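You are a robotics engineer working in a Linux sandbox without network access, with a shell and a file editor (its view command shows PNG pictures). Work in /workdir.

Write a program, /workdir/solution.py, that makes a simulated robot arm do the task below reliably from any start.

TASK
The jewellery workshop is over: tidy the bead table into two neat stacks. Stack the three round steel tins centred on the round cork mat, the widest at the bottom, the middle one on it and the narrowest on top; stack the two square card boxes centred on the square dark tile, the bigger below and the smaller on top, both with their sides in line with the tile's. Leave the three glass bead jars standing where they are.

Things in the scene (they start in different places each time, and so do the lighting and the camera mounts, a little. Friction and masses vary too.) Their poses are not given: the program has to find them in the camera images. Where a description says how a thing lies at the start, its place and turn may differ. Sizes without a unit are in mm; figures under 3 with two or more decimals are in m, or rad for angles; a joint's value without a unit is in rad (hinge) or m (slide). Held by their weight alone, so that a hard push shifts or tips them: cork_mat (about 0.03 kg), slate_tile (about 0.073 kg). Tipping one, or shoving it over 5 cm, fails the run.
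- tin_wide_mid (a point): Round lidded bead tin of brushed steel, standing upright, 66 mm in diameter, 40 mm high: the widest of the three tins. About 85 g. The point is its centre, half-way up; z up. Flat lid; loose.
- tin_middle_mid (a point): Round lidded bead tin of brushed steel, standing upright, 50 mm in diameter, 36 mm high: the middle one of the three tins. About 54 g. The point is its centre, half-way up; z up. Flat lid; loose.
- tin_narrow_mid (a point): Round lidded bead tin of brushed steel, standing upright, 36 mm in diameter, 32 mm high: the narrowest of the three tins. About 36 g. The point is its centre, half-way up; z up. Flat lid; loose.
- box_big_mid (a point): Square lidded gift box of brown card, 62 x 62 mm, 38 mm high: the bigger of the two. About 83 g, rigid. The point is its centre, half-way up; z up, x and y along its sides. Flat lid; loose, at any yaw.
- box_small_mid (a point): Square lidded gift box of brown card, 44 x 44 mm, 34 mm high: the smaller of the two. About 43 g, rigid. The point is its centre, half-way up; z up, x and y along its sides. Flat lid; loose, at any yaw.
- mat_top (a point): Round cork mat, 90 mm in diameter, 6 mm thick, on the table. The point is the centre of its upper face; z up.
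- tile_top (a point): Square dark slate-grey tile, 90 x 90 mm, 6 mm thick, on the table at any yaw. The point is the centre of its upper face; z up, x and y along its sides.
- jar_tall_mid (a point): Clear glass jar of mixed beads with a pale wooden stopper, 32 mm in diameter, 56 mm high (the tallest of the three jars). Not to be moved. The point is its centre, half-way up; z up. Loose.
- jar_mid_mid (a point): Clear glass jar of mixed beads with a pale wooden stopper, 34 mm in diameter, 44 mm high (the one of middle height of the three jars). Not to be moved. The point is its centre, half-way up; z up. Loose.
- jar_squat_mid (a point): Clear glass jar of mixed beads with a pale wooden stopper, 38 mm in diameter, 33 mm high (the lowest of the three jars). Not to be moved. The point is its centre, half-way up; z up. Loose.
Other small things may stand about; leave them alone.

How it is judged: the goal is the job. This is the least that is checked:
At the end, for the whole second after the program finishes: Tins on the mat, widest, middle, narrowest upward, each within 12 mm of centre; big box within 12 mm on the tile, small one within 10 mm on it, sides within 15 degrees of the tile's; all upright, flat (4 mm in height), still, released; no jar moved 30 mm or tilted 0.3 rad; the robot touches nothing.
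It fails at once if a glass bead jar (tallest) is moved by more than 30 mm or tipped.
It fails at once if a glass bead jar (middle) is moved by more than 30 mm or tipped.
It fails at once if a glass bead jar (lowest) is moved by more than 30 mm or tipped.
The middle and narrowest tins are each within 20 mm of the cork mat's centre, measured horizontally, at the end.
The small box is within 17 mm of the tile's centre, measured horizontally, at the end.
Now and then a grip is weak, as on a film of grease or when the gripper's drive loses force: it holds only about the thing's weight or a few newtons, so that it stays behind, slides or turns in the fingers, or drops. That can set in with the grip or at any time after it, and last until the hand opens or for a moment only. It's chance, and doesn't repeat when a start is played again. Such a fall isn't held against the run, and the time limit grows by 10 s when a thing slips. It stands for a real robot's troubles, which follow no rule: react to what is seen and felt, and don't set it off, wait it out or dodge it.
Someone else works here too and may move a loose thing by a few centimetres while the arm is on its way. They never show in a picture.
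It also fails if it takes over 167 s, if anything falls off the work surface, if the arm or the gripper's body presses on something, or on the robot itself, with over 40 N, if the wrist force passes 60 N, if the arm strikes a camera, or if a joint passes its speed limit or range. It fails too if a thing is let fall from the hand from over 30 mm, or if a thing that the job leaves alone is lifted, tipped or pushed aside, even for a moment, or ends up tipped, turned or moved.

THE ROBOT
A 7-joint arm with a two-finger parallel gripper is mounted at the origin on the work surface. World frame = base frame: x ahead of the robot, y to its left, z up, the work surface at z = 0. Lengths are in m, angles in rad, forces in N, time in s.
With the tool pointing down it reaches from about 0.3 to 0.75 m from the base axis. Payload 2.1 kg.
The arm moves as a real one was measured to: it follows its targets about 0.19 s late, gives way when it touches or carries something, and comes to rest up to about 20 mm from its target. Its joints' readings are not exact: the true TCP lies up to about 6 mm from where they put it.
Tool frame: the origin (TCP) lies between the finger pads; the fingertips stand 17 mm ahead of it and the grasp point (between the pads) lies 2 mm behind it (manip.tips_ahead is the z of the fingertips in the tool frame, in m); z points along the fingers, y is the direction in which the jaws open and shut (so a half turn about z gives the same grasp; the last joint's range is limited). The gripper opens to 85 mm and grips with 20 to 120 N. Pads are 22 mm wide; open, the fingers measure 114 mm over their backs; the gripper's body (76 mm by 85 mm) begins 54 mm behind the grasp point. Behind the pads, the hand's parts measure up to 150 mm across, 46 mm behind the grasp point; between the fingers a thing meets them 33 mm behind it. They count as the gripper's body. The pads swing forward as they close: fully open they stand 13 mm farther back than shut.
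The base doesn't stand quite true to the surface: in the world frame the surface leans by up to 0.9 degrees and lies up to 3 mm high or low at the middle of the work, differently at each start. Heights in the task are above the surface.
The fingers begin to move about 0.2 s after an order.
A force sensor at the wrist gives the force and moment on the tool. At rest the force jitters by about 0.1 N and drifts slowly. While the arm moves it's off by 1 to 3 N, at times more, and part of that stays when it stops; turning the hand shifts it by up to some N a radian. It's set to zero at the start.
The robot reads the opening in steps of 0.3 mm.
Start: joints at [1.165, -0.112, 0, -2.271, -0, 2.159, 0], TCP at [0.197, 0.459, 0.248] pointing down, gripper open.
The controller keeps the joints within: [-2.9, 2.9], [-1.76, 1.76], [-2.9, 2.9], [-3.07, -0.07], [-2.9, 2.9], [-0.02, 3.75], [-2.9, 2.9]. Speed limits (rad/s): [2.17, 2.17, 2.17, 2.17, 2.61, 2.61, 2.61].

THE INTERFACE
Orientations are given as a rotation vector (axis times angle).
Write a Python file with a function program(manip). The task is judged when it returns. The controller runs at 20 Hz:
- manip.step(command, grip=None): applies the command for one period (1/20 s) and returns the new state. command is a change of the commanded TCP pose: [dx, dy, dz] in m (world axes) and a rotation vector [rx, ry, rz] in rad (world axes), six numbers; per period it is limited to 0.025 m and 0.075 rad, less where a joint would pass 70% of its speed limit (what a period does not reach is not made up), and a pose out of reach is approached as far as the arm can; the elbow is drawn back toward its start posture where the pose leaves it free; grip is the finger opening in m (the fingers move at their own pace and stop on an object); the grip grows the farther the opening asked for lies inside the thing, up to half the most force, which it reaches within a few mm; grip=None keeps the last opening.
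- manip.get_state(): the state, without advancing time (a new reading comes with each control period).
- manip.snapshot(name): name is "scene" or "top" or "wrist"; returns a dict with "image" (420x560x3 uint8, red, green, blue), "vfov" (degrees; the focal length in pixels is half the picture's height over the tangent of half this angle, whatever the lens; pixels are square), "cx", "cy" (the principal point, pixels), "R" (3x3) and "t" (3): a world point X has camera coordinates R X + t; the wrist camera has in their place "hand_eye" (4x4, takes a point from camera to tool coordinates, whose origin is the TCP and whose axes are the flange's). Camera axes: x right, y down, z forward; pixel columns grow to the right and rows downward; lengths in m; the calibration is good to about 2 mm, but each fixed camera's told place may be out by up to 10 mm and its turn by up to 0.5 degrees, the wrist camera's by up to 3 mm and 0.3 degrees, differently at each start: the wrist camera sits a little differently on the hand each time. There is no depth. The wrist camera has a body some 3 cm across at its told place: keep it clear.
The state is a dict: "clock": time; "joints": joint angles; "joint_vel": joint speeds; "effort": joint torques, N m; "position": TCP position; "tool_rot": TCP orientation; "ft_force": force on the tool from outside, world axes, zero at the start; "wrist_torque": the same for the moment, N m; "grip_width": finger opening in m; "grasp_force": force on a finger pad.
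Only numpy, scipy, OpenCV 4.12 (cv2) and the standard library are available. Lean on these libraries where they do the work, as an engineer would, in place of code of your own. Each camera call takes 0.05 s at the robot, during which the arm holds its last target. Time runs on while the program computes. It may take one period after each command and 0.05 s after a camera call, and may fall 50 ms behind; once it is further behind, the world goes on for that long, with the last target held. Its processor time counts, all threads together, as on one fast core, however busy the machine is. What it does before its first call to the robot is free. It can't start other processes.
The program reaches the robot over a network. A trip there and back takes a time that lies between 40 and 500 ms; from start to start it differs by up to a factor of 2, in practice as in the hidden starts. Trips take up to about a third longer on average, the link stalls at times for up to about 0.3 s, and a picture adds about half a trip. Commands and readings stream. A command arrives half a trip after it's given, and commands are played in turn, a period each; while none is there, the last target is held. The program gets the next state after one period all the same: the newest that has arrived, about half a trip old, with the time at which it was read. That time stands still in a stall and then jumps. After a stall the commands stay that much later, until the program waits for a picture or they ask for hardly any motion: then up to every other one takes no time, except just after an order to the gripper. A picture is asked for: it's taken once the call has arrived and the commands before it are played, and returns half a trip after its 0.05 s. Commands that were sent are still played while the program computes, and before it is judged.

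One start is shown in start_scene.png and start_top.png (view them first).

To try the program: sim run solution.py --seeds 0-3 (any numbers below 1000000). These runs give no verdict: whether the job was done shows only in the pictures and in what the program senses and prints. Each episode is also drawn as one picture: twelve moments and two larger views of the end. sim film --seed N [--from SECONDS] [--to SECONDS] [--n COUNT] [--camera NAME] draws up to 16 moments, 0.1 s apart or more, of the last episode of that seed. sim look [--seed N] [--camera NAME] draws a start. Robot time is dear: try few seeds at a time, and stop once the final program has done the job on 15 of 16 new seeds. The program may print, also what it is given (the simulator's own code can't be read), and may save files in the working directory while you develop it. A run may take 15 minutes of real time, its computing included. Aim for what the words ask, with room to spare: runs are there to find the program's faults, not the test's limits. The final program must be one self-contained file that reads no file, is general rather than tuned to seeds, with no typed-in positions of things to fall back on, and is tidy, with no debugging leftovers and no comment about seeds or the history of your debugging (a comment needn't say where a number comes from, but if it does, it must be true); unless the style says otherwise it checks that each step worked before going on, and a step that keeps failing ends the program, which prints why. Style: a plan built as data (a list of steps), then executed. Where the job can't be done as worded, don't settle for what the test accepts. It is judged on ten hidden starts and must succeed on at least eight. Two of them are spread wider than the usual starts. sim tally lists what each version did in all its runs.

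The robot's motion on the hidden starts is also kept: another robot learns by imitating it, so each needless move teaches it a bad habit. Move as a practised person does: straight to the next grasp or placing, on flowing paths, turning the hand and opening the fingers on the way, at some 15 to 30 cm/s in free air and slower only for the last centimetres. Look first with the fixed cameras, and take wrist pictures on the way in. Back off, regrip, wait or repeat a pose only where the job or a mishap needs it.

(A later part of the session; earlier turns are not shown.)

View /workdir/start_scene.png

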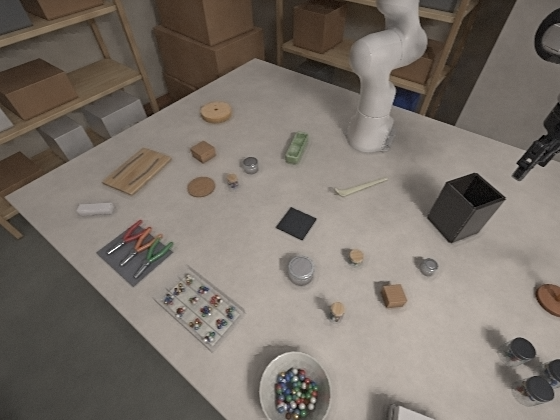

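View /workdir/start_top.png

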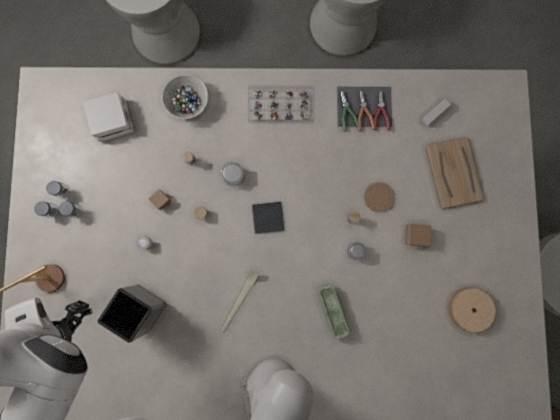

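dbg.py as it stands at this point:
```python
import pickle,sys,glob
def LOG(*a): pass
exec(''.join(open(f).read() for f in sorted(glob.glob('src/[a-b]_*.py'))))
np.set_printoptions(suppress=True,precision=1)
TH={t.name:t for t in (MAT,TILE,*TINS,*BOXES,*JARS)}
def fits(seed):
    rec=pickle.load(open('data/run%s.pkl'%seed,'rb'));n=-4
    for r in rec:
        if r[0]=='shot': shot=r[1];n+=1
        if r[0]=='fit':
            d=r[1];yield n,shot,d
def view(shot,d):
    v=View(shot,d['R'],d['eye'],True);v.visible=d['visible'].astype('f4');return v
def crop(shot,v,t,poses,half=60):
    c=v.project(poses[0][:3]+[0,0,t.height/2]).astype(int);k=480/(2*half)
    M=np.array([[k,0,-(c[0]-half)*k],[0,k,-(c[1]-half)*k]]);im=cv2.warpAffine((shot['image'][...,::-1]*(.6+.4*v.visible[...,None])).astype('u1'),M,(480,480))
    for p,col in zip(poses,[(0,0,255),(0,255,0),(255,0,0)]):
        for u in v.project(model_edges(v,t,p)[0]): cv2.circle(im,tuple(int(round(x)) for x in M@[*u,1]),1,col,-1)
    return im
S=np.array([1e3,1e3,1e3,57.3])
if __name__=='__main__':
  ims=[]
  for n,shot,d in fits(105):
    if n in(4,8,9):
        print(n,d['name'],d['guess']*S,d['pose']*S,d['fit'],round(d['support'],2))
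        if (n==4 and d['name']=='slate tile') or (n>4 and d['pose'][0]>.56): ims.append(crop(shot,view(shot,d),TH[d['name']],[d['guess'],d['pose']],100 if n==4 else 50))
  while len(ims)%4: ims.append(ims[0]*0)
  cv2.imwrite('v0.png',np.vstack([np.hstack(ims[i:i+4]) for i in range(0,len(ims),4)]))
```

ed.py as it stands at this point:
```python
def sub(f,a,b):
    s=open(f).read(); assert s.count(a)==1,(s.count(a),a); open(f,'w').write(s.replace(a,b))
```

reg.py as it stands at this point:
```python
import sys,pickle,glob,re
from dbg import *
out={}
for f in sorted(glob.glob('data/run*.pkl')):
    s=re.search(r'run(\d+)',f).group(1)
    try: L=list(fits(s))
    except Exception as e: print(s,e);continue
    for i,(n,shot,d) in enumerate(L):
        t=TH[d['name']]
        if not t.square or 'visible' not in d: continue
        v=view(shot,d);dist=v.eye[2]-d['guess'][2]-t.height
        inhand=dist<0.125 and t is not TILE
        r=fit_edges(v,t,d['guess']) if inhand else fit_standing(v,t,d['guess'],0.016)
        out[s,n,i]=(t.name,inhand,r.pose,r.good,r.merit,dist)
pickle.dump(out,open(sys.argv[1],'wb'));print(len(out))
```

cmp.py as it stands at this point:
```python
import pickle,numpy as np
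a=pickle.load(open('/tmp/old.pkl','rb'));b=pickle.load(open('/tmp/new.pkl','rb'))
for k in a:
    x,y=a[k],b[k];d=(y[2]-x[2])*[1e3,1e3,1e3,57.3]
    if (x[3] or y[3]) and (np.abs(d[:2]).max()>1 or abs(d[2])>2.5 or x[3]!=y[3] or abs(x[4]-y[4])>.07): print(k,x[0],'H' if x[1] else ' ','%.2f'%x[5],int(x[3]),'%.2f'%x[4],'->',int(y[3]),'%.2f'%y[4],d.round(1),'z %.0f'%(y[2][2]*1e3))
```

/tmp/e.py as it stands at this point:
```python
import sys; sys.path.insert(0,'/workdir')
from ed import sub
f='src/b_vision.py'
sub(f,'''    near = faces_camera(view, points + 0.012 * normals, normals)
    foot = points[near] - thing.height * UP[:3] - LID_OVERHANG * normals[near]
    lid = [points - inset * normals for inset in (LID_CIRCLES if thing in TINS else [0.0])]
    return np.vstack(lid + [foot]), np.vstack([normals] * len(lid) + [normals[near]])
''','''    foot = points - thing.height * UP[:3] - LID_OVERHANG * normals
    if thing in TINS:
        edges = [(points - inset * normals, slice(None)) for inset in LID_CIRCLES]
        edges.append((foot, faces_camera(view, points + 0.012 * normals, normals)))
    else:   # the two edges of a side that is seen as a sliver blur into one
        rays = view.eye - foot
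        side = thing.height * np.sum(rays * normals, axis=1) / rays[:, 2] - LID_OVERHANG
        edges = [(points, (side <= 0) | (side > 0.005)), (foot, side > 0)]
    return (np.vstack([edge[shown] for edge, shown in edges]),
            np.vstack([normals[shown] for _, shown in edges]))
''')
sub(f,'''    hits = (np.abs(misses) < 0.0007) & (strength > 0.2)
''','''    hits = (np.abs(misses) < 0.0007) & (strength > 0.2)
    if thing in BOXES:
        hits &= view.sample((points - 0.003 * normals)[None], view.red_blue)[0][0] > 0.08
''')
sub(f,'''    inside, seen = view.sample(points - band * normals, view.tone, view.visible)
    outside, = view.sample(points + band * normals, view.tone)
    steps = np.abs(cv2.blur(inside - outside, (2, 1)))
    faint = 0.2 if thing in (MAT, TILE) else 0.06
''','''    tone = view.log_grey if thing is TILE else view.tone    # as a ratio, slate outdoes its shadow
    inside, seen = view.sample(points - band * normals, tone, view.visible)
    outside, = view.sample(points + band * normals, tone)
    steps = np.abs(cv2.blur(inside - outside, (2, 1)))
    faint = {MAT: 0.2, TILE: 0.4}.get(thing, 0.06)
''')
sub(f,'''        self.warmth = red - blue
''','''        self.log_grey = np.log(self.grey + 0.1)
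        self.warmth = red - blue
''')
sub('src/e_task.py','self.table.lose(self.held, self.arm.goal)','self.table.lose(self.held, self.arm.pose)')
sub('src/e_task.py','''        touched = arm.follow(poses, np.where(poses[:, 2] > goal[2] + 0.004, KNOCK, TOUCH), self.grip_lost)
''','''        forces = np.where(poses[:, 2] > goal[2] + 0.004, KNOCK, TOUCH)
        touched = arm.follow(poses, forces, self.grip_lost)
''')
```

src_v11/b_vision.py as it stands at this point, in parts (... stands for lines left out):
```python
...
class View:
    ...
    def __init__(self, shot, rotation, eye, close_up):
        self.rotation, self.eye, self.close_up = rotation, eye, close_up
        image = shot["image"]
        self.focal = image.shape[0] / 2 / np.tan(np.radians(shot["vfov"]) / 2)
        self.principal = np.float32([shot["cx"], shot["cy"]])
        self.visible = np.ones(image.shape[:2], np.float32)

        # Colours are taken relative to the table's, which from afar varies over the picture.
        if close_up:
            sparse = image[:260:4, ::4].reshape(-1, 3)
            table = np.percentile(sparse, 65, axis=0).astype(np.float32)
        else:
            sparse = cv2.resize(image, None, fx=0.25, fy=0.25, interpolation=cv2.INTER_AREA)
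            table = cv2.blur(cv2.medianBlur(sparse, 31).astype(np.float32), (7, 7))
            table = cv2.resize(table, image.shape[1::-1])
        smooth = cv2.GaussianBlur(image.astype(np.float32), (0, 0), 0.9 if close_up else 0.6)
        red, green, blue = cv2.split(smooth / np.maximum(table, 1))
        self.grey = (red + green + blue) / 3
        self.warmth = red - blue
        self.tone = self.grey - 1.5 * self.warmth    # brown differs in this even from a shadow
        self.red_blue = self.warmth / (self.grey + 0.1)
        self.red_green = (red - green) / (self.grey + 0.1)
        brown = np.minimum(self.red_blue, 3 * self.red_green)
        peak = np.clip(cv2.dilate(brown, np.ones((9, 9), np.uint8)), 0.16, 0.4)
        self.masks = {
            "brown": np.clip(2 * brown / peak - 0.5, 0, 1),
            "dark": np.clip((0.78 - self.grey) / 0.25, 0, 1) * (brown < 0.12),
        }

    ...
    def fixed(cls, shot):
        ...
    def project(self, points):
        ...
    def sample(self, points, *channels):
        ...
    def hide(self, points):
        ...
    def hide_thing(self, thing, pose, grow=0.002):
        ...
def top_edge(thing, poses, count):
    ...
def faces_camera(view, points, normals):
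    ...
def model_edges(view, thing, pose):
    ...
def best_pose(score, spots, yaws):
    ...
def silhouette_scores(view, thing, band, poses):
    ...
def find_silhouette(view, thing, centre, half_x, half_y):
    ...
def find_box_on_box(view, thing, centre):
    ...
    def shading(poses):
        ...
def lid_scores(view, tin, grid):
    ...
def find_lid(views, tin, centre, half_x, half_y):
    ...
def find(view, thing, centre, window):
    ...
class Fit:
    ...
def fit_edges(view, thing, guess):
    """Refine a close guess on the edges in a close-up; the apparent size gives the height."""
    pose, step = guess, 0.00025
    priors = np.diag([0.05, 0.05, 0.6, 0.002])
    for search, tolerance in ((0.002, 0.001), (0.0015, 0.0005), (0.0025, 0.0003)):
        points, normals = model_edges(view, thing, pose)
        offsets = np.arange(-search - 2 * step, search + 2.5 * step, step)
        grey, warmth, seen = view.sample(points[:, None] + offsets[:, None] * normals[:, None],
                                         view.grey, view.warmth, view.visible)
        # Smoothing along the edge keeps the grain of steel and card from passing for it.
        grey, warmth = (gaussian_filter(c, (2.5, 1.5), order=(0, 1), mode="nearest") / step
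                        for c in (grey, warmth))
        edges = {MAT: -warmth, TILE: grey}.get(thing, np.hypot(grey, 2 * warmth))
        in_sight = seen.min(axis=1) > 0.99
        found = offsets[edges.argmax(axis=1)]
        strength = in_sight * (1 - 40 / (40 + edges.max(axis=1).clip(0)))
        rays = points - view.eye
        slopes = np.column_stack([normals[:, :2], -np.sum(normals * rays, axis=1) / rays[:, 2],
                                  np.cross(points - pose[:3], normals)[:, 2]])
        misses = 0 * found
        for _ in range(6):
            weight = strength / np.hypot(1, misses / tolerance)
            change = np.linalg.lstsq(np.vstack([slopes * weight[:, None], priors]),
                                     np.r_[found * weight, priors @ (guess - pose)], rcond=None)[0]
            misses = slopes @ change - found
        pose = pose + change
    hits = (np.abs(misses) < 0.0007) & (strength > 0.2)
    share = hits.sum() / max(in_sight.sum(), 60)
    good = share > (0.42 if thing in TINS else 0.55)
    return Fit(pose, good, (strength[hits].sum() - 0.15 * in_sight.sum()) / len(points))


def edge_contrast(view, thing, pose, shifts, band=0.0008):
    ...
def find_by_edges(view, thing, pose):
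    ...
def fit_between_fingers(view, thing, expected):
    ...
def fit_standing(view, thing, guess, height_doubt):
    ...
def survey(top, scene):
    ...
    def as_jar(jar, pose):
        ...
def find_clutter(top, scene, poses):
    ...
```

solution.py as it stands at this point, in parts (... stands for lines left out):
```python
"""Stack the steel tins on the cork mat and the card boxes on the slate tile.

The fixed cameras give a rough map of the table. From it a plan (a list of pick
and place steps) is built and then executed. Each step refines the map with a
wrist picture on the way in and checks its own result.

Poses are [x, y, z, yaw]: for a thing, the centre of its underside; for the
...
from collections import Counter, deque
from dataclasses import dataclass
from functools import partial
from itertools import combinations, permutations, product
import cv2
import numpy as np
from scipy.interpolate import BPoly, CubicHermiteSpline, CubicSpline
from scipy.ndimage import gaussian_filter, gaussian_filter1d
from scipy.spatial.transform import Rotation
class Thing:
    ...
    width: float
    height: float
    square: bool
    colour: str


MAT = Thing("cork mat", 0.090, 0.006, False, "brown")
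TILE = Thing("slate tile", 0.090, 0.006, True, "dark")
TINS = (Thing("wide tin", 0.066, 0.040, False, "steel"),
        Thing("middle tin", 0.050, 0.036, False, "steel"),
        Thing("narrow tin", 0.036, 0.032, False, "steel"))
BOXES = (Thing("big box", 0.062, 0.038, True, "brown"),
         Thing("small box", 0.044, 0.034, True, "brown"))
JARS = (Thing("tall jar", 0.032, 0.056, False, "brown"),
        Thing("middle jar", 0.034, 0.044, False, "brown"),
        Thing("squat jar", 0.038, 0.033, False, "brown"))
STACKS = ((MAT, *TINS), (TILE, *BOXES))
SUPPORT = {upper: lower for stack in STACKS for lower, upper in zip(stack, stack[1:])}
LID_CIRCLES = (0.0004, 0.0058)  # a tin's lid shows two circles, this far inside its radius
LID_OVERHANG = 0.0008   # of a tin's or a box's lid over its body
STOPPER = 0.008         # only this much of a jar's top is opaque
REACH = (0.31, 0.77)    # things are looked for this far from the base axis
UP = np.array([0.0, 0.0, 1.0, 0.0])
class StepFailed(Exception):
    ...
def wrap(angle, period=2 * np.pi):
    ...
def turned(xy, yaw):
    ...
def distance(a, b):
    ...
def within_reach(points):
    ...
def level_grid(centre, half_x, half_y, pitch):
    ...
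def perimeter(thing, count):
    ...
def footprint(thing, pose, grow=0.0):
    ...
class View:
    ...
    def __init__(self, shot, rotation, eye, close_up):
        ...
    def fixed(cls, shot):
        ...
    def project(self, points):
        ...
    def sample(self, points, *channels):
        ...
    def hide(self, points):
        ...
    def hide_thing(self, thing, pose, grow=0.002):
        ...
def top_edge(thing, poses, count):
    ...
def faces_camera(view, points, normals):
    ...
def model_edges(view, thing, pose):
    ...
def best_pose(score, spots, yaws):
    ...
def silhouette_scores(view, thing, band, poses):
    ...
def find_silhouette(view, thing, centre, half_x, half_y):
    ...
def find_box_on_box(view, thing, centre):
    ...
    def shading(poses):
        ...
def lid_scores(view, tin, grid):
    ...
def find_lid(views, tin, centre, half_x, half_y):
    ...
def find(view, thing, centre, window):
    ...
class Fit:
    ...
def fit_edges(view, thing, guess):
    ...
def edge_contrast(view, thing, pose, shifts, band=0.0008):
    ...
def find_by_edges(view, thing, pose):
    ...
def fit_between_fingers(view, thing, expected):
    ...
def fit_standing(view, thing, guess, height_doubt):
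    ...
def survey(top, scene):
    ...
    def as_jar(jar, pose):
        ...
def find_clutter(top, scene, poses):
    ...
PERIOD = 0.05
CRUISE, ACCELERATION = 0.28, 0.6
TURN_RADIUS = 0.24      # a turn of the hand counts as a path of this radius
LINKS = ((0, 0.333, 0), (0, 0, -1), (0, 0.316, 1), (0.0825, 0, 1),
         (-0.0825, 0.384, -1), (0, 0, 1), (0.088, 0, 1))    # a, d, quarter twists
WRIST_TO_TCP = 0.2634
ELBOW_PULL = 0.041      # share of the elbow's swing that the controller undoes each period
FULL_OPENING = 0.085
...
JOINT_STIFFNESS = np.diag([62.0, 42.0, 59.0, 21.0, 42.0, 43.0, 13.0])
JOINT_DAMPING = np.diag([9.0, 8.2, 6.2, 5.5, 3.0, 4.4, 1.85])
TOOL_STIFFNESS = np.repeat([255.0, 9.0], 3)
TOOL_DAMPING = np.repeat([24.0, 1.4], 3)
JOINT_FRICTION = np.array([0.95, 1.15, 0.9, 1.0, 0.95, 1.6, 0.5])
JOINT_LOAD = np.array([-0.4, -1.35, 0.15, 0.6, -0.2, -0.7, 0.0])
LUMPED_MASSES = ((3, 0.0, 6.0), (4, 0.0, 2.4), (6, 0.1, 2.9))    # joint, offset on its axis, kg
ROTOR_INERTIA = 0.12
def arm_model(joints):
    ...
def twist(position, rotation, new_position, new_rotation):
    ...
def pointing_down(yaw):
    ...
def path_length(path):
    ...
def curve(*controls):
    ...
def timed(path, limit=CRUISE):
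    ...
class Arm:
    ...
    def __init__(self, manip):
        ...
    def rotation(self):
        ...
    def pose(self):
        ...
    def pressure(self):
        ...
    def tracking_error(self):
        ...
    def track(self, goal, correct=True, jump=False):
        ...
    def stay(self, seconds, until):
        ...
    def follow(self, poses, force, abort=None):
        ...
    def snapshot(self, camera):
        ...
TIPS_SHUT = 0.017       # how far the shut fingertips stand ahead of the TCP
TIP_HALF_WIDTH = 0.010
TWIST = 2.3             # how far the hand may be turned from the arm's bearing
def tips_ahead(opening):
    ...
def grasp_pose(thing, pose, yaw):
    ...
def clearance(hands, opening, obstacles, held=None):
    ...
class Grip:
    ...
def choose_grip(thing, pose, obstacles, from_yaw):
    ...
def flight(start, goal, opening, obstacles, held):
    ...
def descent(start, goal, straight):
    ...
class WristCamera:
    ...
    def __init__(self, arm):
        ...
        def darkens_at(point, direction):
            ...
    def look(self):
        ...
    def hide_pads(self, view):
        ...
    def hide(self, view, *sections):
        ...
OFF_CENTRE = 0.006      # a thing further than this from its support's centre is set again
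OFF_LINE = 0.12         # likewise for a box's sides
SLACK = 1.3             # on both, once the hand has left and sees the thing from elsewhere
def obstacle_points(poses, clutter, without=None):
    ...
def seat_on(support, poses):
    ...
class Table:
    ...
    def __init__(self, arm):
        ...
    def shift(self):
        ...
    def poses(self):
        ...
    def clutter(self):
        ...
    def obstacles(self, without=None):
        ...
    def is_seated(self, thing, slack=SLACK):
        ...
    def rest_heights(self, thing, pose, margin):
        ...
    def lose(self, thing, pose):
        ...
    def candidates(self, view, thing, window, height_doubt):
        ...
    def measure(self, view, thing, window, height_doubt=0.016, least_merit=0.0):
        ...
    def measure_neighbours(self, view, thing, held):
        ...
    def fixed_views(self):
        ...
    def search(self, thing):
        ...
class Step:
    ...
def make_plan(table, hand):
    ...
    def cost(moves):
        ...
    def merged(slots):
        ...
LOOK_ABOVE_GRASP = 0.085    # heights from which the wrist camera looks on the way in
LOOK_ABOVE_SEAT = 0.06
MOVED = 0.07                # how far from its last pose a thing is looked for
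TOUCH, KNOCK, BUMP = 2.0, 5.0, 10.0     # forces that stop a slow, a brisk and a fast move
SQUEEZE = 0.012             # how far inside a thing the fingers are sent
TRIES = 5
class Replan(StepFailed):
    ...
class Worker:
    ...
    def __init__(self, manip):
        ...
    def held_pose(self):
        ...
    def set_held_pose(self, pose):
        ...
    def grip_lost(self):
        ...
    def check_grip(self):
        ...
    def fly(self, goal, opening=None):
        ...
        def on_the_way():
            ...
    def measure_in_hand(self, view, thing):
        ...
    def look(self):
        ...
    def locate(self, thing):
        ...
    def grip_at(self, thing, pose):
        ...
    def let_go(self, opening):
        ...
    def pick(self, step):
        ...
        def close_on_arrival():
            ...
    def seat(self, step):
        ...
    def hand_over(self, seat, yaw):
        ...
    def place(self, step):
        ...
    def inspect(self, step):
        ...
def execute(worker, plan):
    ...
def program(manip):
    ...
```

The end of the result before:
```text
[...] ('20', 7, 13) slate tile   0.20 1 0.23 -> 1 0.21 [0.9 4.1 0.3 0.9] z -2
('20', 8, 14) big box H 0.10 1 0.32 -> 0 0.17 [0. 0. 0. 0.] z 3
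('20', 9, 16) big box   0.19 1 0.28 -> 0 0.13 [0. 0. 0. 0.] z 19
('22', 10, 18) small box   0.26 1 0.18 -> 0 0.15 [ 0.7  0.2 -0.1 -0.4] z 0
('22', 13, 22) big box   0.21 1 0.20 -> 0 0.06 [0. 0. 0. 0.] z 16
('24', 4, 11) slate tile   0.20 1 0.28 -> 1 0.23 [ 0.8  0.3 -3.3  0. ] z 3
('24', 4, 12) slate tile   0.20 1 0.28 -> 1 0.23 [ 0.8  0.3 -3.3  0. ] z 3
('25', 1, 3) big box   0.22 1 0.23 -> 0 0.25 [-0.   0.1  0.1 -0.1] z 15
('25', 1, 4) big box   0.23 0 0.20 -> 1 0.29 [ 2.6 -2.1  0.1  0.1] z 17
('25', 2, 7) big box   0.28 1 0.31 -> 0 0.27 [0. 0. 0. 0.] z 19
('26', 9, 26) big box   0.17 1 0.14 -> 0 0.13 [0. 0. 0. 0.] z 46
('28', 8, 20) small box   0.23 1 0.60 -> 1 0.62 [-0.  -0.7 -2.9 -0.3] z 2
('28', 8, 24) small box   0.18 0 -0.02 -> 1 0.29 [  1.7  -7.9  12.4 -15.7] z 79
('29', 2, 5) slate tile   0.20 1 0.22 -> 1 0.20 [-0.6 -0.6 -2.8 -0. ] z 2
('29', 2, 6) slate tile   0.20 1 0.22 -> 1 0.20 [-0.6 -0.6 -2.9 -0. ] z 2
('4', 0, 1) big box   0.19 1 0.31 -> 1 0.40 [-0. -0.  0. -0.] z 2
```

```bash
cd /workdir; cat > cv.py <<'P'
from dbg import *
a=pickle.load(open('/tmp/old.pkl','rb'));b=pickle.load(open('/tmp/new.pkl','rb'));ims=[]
for k in eval(sys.argv[1]):
    n,shot,d=list(fits(k[0]))[k[2]];im=crop(shot,view(shot,d),TH[d['name']],[a[k][2],b[k][2]],130 if a[k][1] else 95);cv2.putText(im,str(k),(5,20),0,.7,(0,255,255),2);ims.append(im)
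while len(ims)%4: ims.append(ims[0]*0)
cv2.imwrite('v0.png',np.vstack([np.hstack(ims[i:i+4]) for i in range(0,len(ims),4)]))
P
python3 cv.py "[('105',4,10),('1',1,4),('20',7,13),('10',7,15),('12',7,17),('20',8,14),('20',9,16),('22',13,22),('26',9,26),('28',8,24),('1',8,36),('22',10,18)]"
```

View /workdir/v0.png

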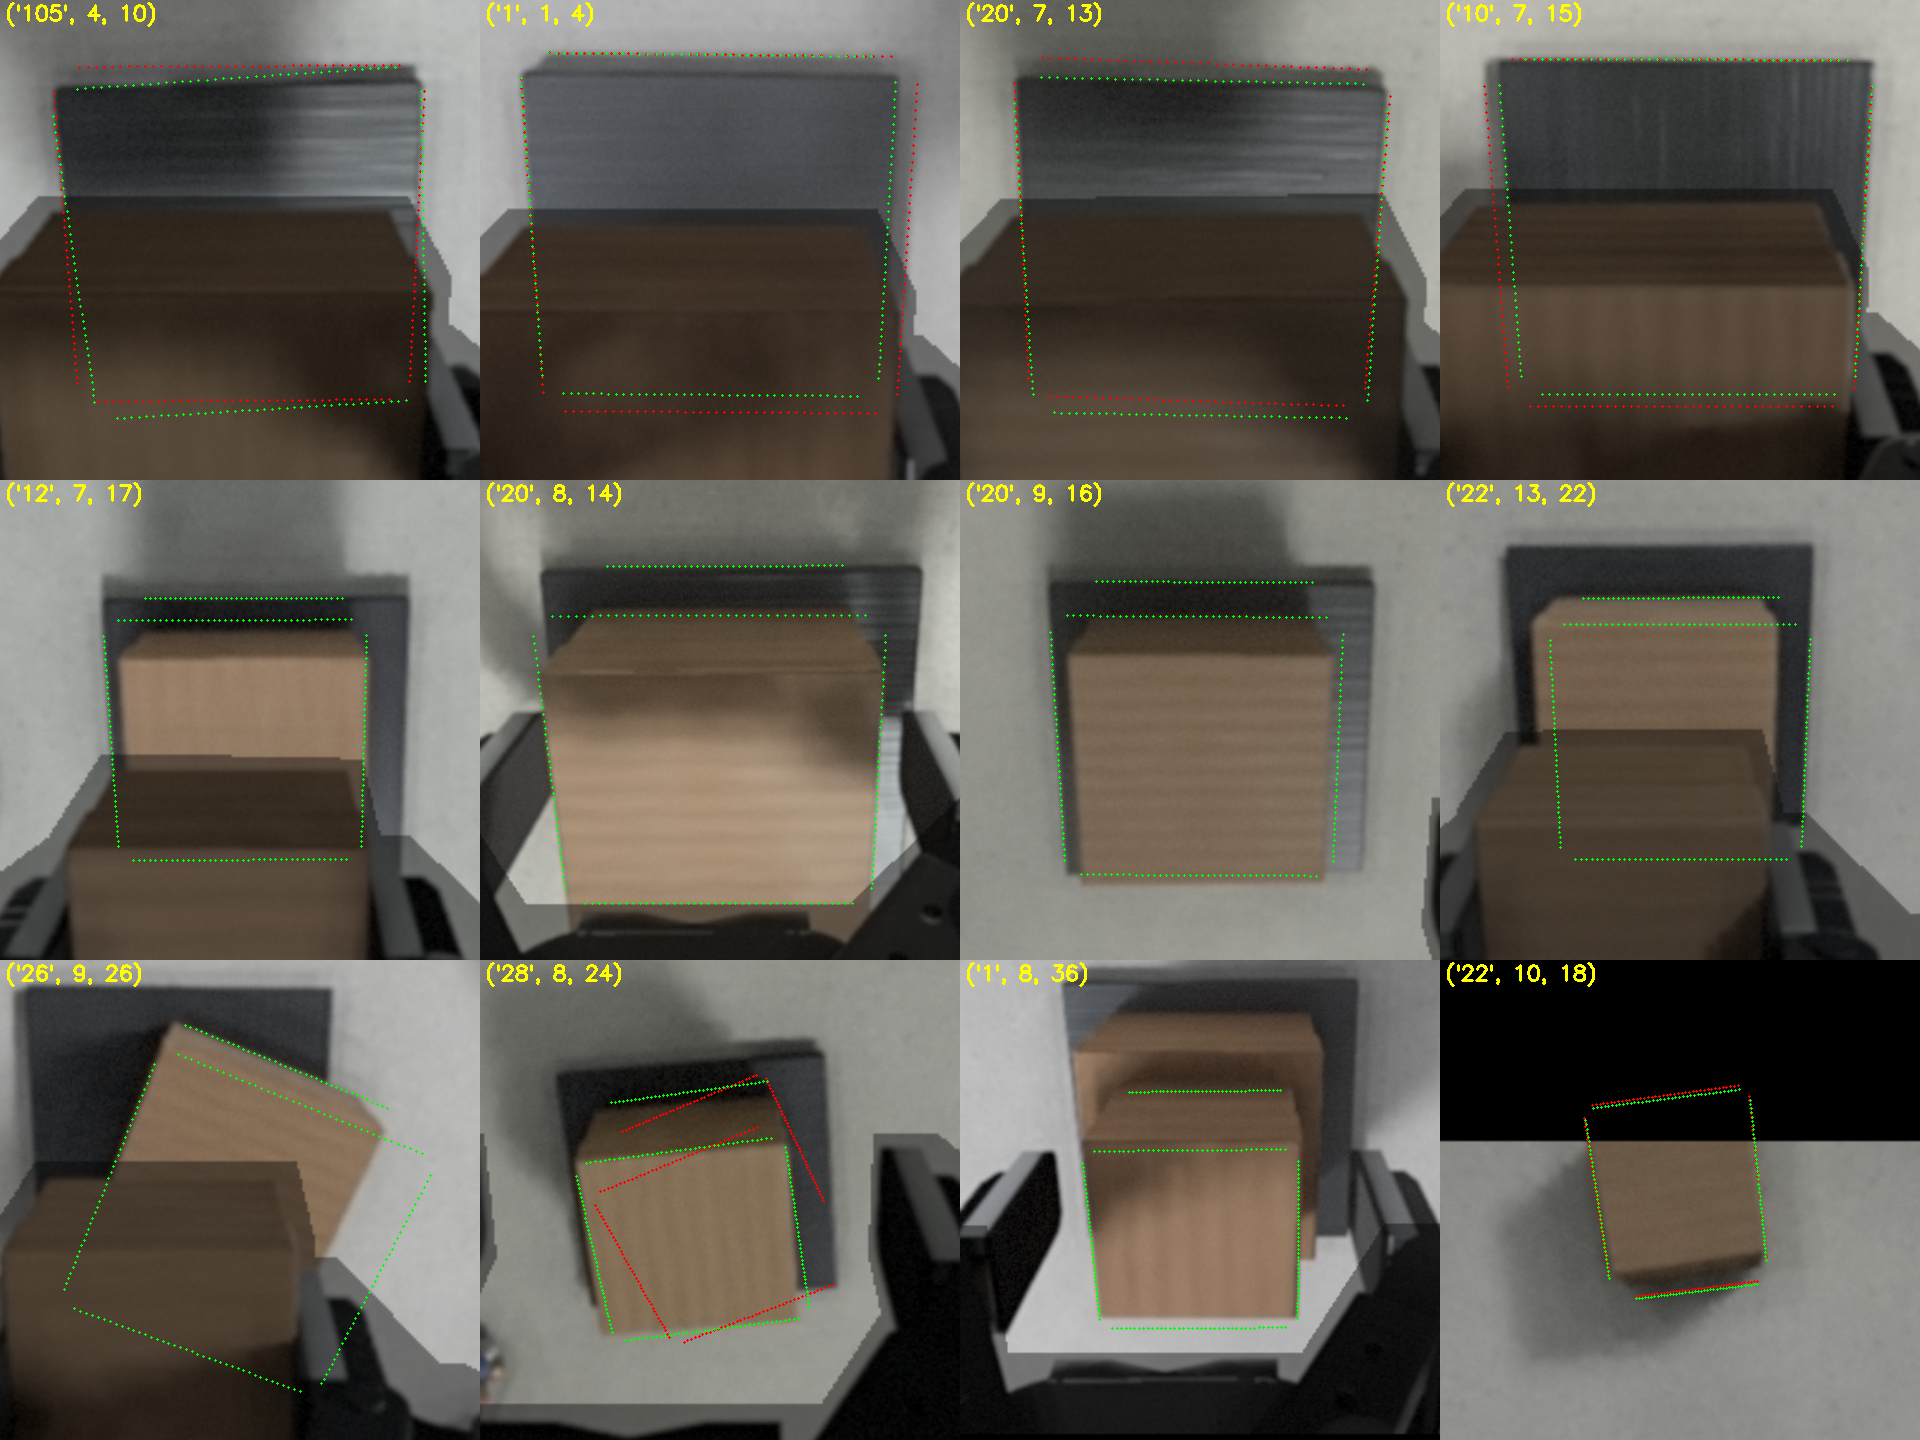

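```bash
cd /workdir; cat > /tmp/e.py <<'P'
import sys; sys.path.insert(0,'/workdir')
from ed import sub
f='src/b_vision.py'
sub(f,'''        self.log_grey = np.log(self.grey + 0.1)
        self.warmth = red - blue
        self.tone = self.grey - 1.5 * self.warmth    # brown differs in this even from a shadow
''','''        self.warmth = red - blue
        self.tone = self.grey - 1.5 * self.warmth    # brown differs in this even from a shadow
        self.slate_tone = -0.5 / (self.grey + 0.1)   # and slate in this
''')
sub(f,'''view.log_grey if thing is TILE else view.tone    # as a ratio, slate outdoes its shadow''','view.slate_tone if thing is TILE else view.tone')
sub(f,'''        grey, warmth, seen = view.sample(points[:, None] + offsets[:, None] * normals[:, None],
                                         view.grey, view.warmth, view.visible)
''','''        grey, warmth, seen = view.sample(points[:, None] + offsets[:, None] * normals[:, None],
                                         view.slate_tone if thing is TILE else view.grey,
                                         view.warmth, view.visible)
''')
P
python3 /tmp/e.py; python3 reg.py /tmp/new.pkl; python3 cmp.py | grep tile
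python3 - <<'P'
import pickle
b=pickle.load(open('/tmp/new.pkl','rb'));seen={}
for k,v in b.items():
    if v[0]=='slate tile' and (k[0] not in seen or v[4]>b[seen[k[0]]][4]): seen[k[0]]=k
open('/tmp/k','w').write(str(list(seen.values())));print([(k[0],int(b[k][3]),round(b[k][4],2)) for k in seen.values()])
P
python3 cv.py "$(cat /tmp/k)"; python3 -c "
import cv2;i=cv2.imread('v0.png');import numpy as np
cv2.imwrite('v0.png',np.vstack([i[r:r+260] for r in range(0,len(i),480)]))"
```

View /workdir/v0.png

```text
316
('1', 1, 4) slate tile   0.21 1 0.28 -> 1 0.26 [  2.9   0.7 -10.7   0.1] z -2
('10', 7, 15) slate tile   0.21 1 0.29 -> 1 0.32 [ 1.7  1.6 -8.9  0.1] z -1
('10', 7, 16) slate tile   0.21 1 0.29 -> 1 0.32 [ 1.7  1.5 -8.8  0.1] z -1
('105', 4, 10) slate tile   0.21 1 0.22 -> 1 0.22 [-0.3  4.3 -0.5  2. ] z 1
('105', 4, 11) slate tile   0.21 1 0.23 -> 1 0.22 [-0.3  4.2 -0.6  1.8] z 1
('12', 4, 11) slate tile   0.20 1 0.27 -> 1 0.26 [ 0.7  0.3 -2.7  0.1] z -4
('12', 4, 12) slate tile   0.20 1 0.27 -> 1 0.26 [ 0.7  0.3 -2.7  0.1] z -4
('2', 1, 5) slate tile   0.21 1 0.31 -> 1 0.27 [ 1.2  0.7 -1.4  1.2] z -3
('2', 1, 6) slate tile   0.21 1 0.29 -> 1 0.27 [ 1.4  1.  -3.3  1.2] z -3
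('20', 7, 13) slate tile   0.20 1 0.23 -> 1 0.22 [0.1 4.4 1.  1.1] z -1
('24', 4, 11) slate tile   0.20 1 0.28 -> 1 0.30 [ 0.9 -0.5 -3.6  0. ] z 2
('24', 4, 12) slate tile   0.20 1 0.28 -> 1 0.30 [ 0.9 -0.5 -3.6  0. ] z 2
('25', 3, 11) slate tile   0.21 1 0.28 -> 1 0.32 [ 0.9 -0.5 -3.1  0.3] z -7
('25', 5, 18) slate tile   0.20 1 0.26 -> 1 0.29 [ 0.9 -0.6 -3.1  0.3] z -7
('29', 2, 5) slate tile   0.20 1 0.22 -> 1 0.23 [-0.2 -1.1 -2.9  0. ] z 2
('29', 2, 6) slate tile   0.20 1 0.22 -> 1 0.23 [-0.3 -1.  -3.   0. ] z 2
('6', 7, 19) slate tile   0.20 1 0.27 -> 1 0.29 [ 1.1  0.2 -2.9 -0.2] z -2
('8', 4, 9) slate tile   0.20 1 0.29 -> 1 0.30 [ 2.1  0.8 -9.4 -0.1] z -5
('8', 4, 10) slate tile   0.20 1 0.28 -> 1 0.30 [-0.7 -1.6  6.8 -0.1] z 3
[('0', 1, np.float64(0.3)), ('1', 1, np.float64(0.26)), ('10', 1, np.float64(0.32)), ('105', 1, np.float64(0.22)), ('12', 1, np.float64(0.26)), ('13', 1, np.float64(0.19)), ('2', 1, np.float64(0.27)), ('20', 1, np.float64(0.22)), ('21', 1, np.float64(0.31)), ('22', 1, np.float64(0.28)), ('23', 1, np.float64(0.2)), ('24', 1, np.float64(0.3)), ('25', 1, np.float64(0.32)), ('26', 1, np.float64(0.27)), ('28', 1, np.float64(0.28)), ('29', 1, np.float64(0.23)), ('4', 1, np.float64(0.26)), ('6', 1, np.float64(0.29)), ('8', 1, np.float64(0.3))]
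```

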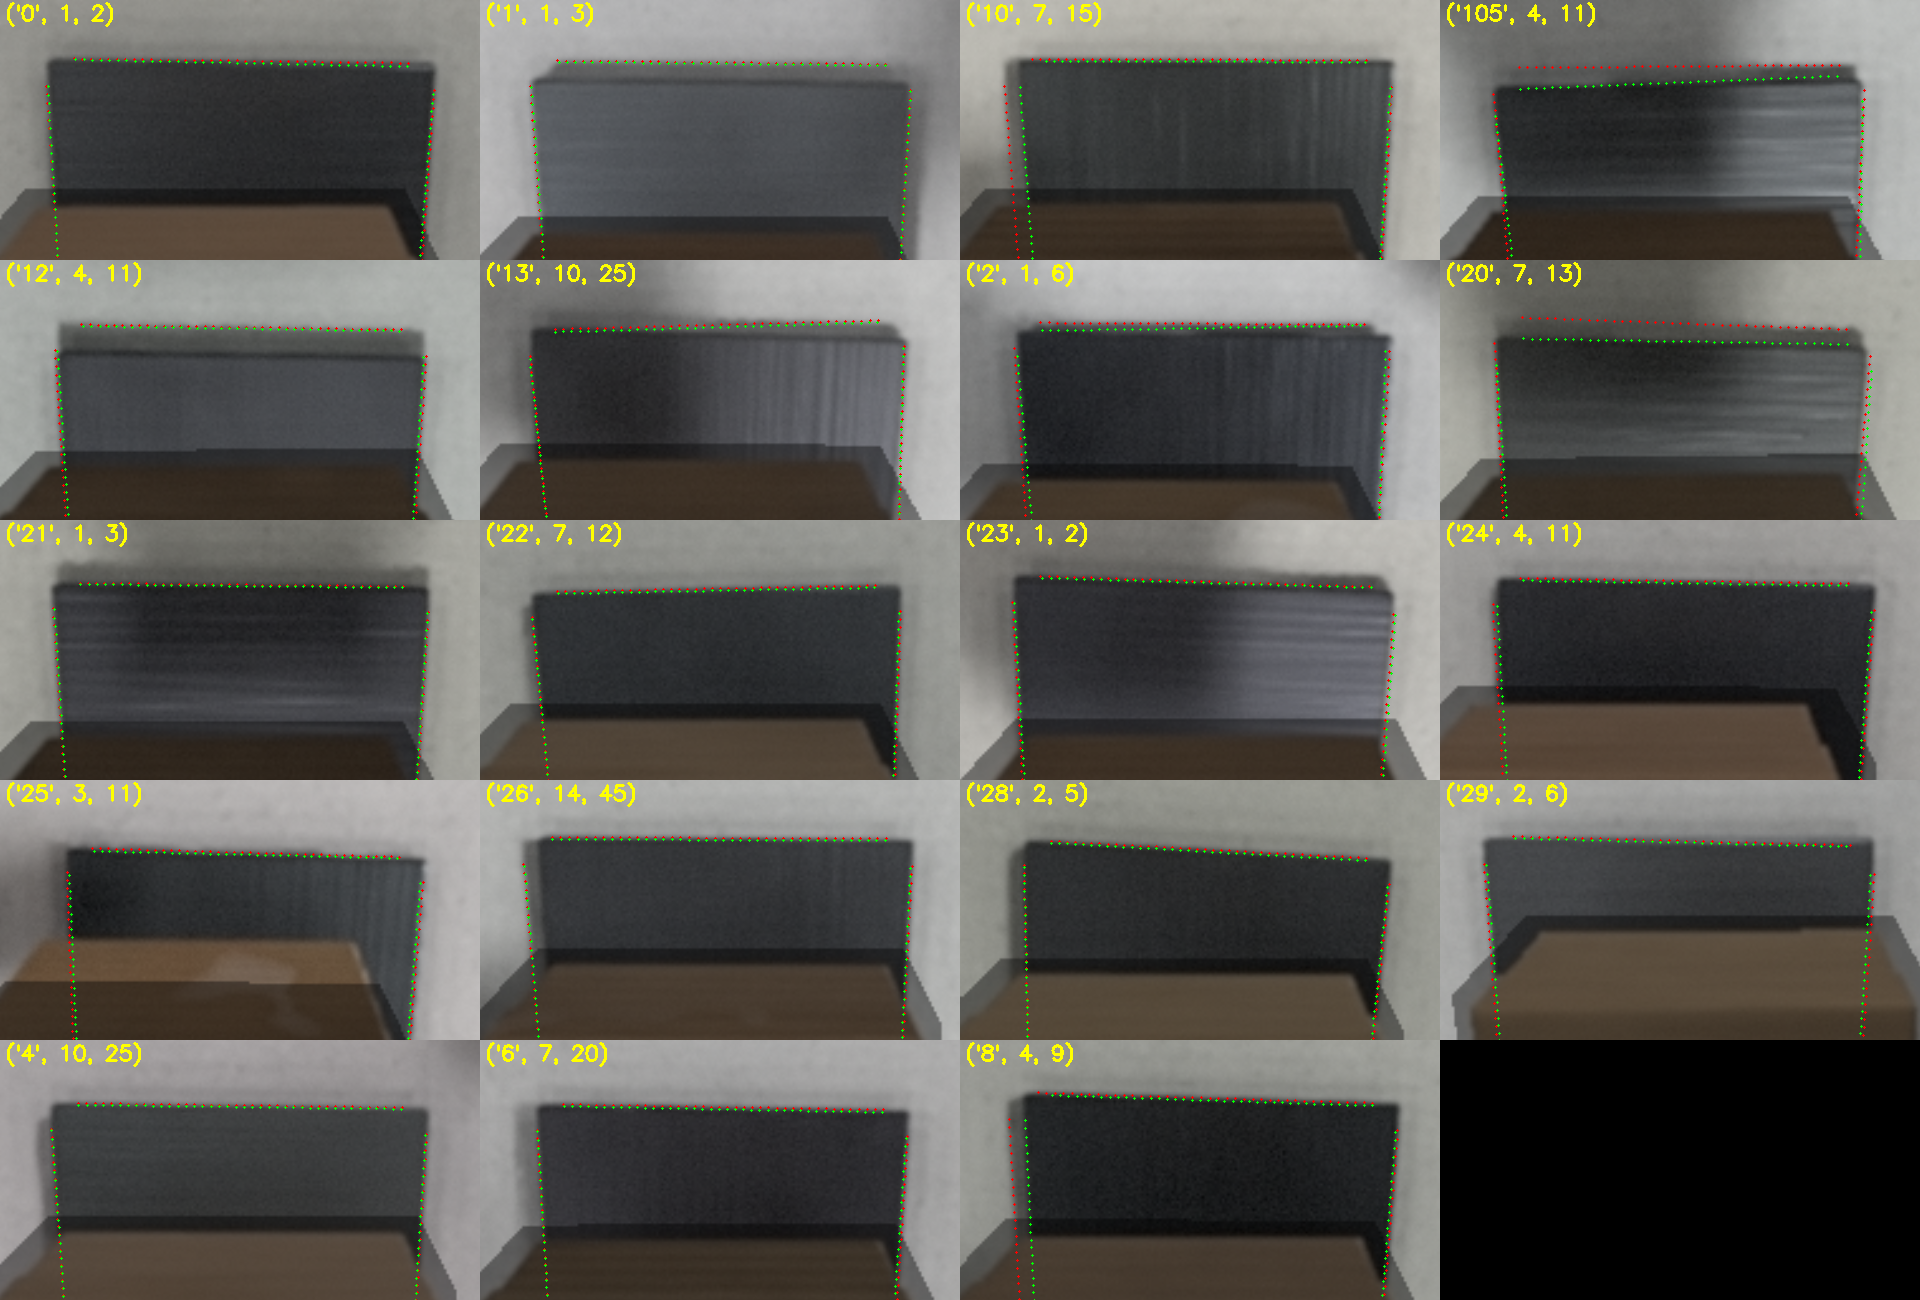

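```bash
cd /workdir; python3 - <<'P'
from dbg import *
np.set_printoptions(precision=2,linewidth=200)
b=pickle.load(open('/tmp/new.pkl','rb'))
for k in [('1',1,3),('12',4,11),('13',10,25),('23',1,2),('2',1,6),('105',4,11),('29',2,6),('0',1,2)]:
    n,shot,d=list(fits(k[0]))[k[2]];v=view(shot,d);p,nn=model_edges(v,TILE,b[k][2]);u=v.project(p);i=np.argsort(u[:,1])[:40];i=i[np.argsort(u[i,0])][25:]
    o=np.arange(-.008,.0035,.0005);g,w=v.sample(p[i,None]+o[:,None]*nn[i,None],v.grey,v.red_blue);print(k);print((g.mean(0)*100).round().astype(int));print((w.mean(0)*100).round().astype(int))
P
```

```text
('1', 1, 3)
[46 46 46 46 45 44 43 43 45 49 52 54 56 57 59 62 68 74 80 85 88 90 91]
[-5 -5 -5 -5 -5 -4 -3 -3 -2 -1 -1  0  0  0  0  0  0  0  0  0  0  0  0]
('12', 4, 11)
[40 37 35 35 38 41 44 46 47 47 48 49 51 53 57 62 70 78 87 92 96 97 98]
[-6 -5 -5 -3 -2 -1 -1  0  0  0  0  0  0  0  0  0  0  0  0  0  0  0  0]
('13', 10, 25)
[50 50 50 50 50 49 47 45 43 42 43 45 48 51 53 57 63 70 77 84 89 92 94]
[-6 -6 -6 -6 -6 -5 -5 -5 -4 -3 -3 -2 -1 -1  0  0  0  0  0  0  0  0  0]
('23', 1, 2)
[56 56 55 52 51 51 52 52 52 51 49 47 43 39 35 36 39 43 46 49 54 61 70]
[-10 -10 -10 -10 -10 -10 -10 -10  -9  -9  -9  -9  -8  -7  -5  -4  -2  -1   0   1   1   1   0]
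('2', 1, 6)
[33 33 34 34 34 34 34 34 33 32 31 31 32 34 37 42 50 62 73 83 89 93 95]
[-9 -9 -9 -9 -9 -9 -9 -8 -8 -8 -7 -6 -4 -3 -2 -1 -1 -1 -1 -1 -1 -1 -1]
('105', 4, 11)
[56 53 51 49 48 49 49 50 50 50 49 47 41 36 32 32 35 38 40 43 46 53 62]
[-5 -5 -5 -5 -5 -5 -5 -5 -4 -4 -4 -4 -3 -3 -2 -1  0  0  1  1  1  1  1]
('29', 2, 6)
[34 34 34 34 35 35 35 35 35 35 35 35 35 36 37 40 46 54 61 66 71 75 79]
[-4 -4 -4 -4 -4 -4 -4 -4 -4 -4 -5 -5 -5 -5 -5 -5 -4 -4 -3 -2 -2 -1 -1]
('0', 1, 2)
[31 31 32 32 32 32 32 33 33 33 33 33 34 35 38 43 50 58 67 75 81 84 84]
[-7 -7 -7 -7 -7 -7 -7 -7 -7 -7 -7 -7 -7 -7 -6 -5 -4 -3 -2 -2 -1 -1 -1]
```

```bash
cd /workdir; python3 - <<'P'
from ed import sub
sub('src/b_vision.py','''        self.tone = self.grey - 1.5 * self.warmth    # brown differs in this even from a shadow
        self.slate_tone = -0.5 / (self.grey + 0.1)   # and slate in this
        self.red_blue = self.warmth / (self.grey + 0.1)
        self.red_green = (red - green) / (self.grey + 0.1)
''','''        self.red_blue = self.warmth / (self.grey + 0.1)
        self.red_green = (red - green) / (self.grey + 0.1)
        # In these two, brown things and the bluish slate differ even from their shadows.
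        self.tone = self.grey - 1.5 * self.warmth
        self.slate_tone = 8 * np.minimum(self.red_blue, 0.01) - 0.5 / (self.grey + 0.1)
''')
P
python3 reg.py /tmp/new.pkl;python3 - <<'P'
import pickle
b=pickle.load(open('/tmp/new.pkl','rb'));seen={}
for k,v in b.items():
    if v[0]=='slate tile' and (k[0] not in seen or v[4]>b[seen[k[0]]][4]): seen[k[0]]=k
open('/tmp/k','w').write(str(list(seen.values())));print([(k[0],int(b[k][3]),round(float(b[k][4]),2)) for k in seen.values()])
P
python3 cv.py "$(cat /tmp/k)"; python3 -c "
import cv2;i=cv2.imread('v0.png');import numpy as np
cv2.imwrite('v0.png',np.vstack([i[r:r+260] for r in range(0,len(i),480)]))"
```

View /workdir/v0.png

```text
316
[('0', 1, 0.31), ('1', 1, 0.3), ('10', 1, 0.34), ('105', 1, 0.29), ('12', 1, 0.27), ('13', 1, 0.29), ('2', 1, 0.34), ('20', 1, 0.29), ('21', 1, 0.33), ('22', 1, 0.3), ('23', 1, 0.32), ('24', 1, 0.31), ('25', 1, 0.34), ('26', 1, 0.29), ('28', 1, 0.3), ('29', 1, 0.25), ('4', 1, 0.28), ('6', 1, 0.3), ('8', 1, 0.32)]
```

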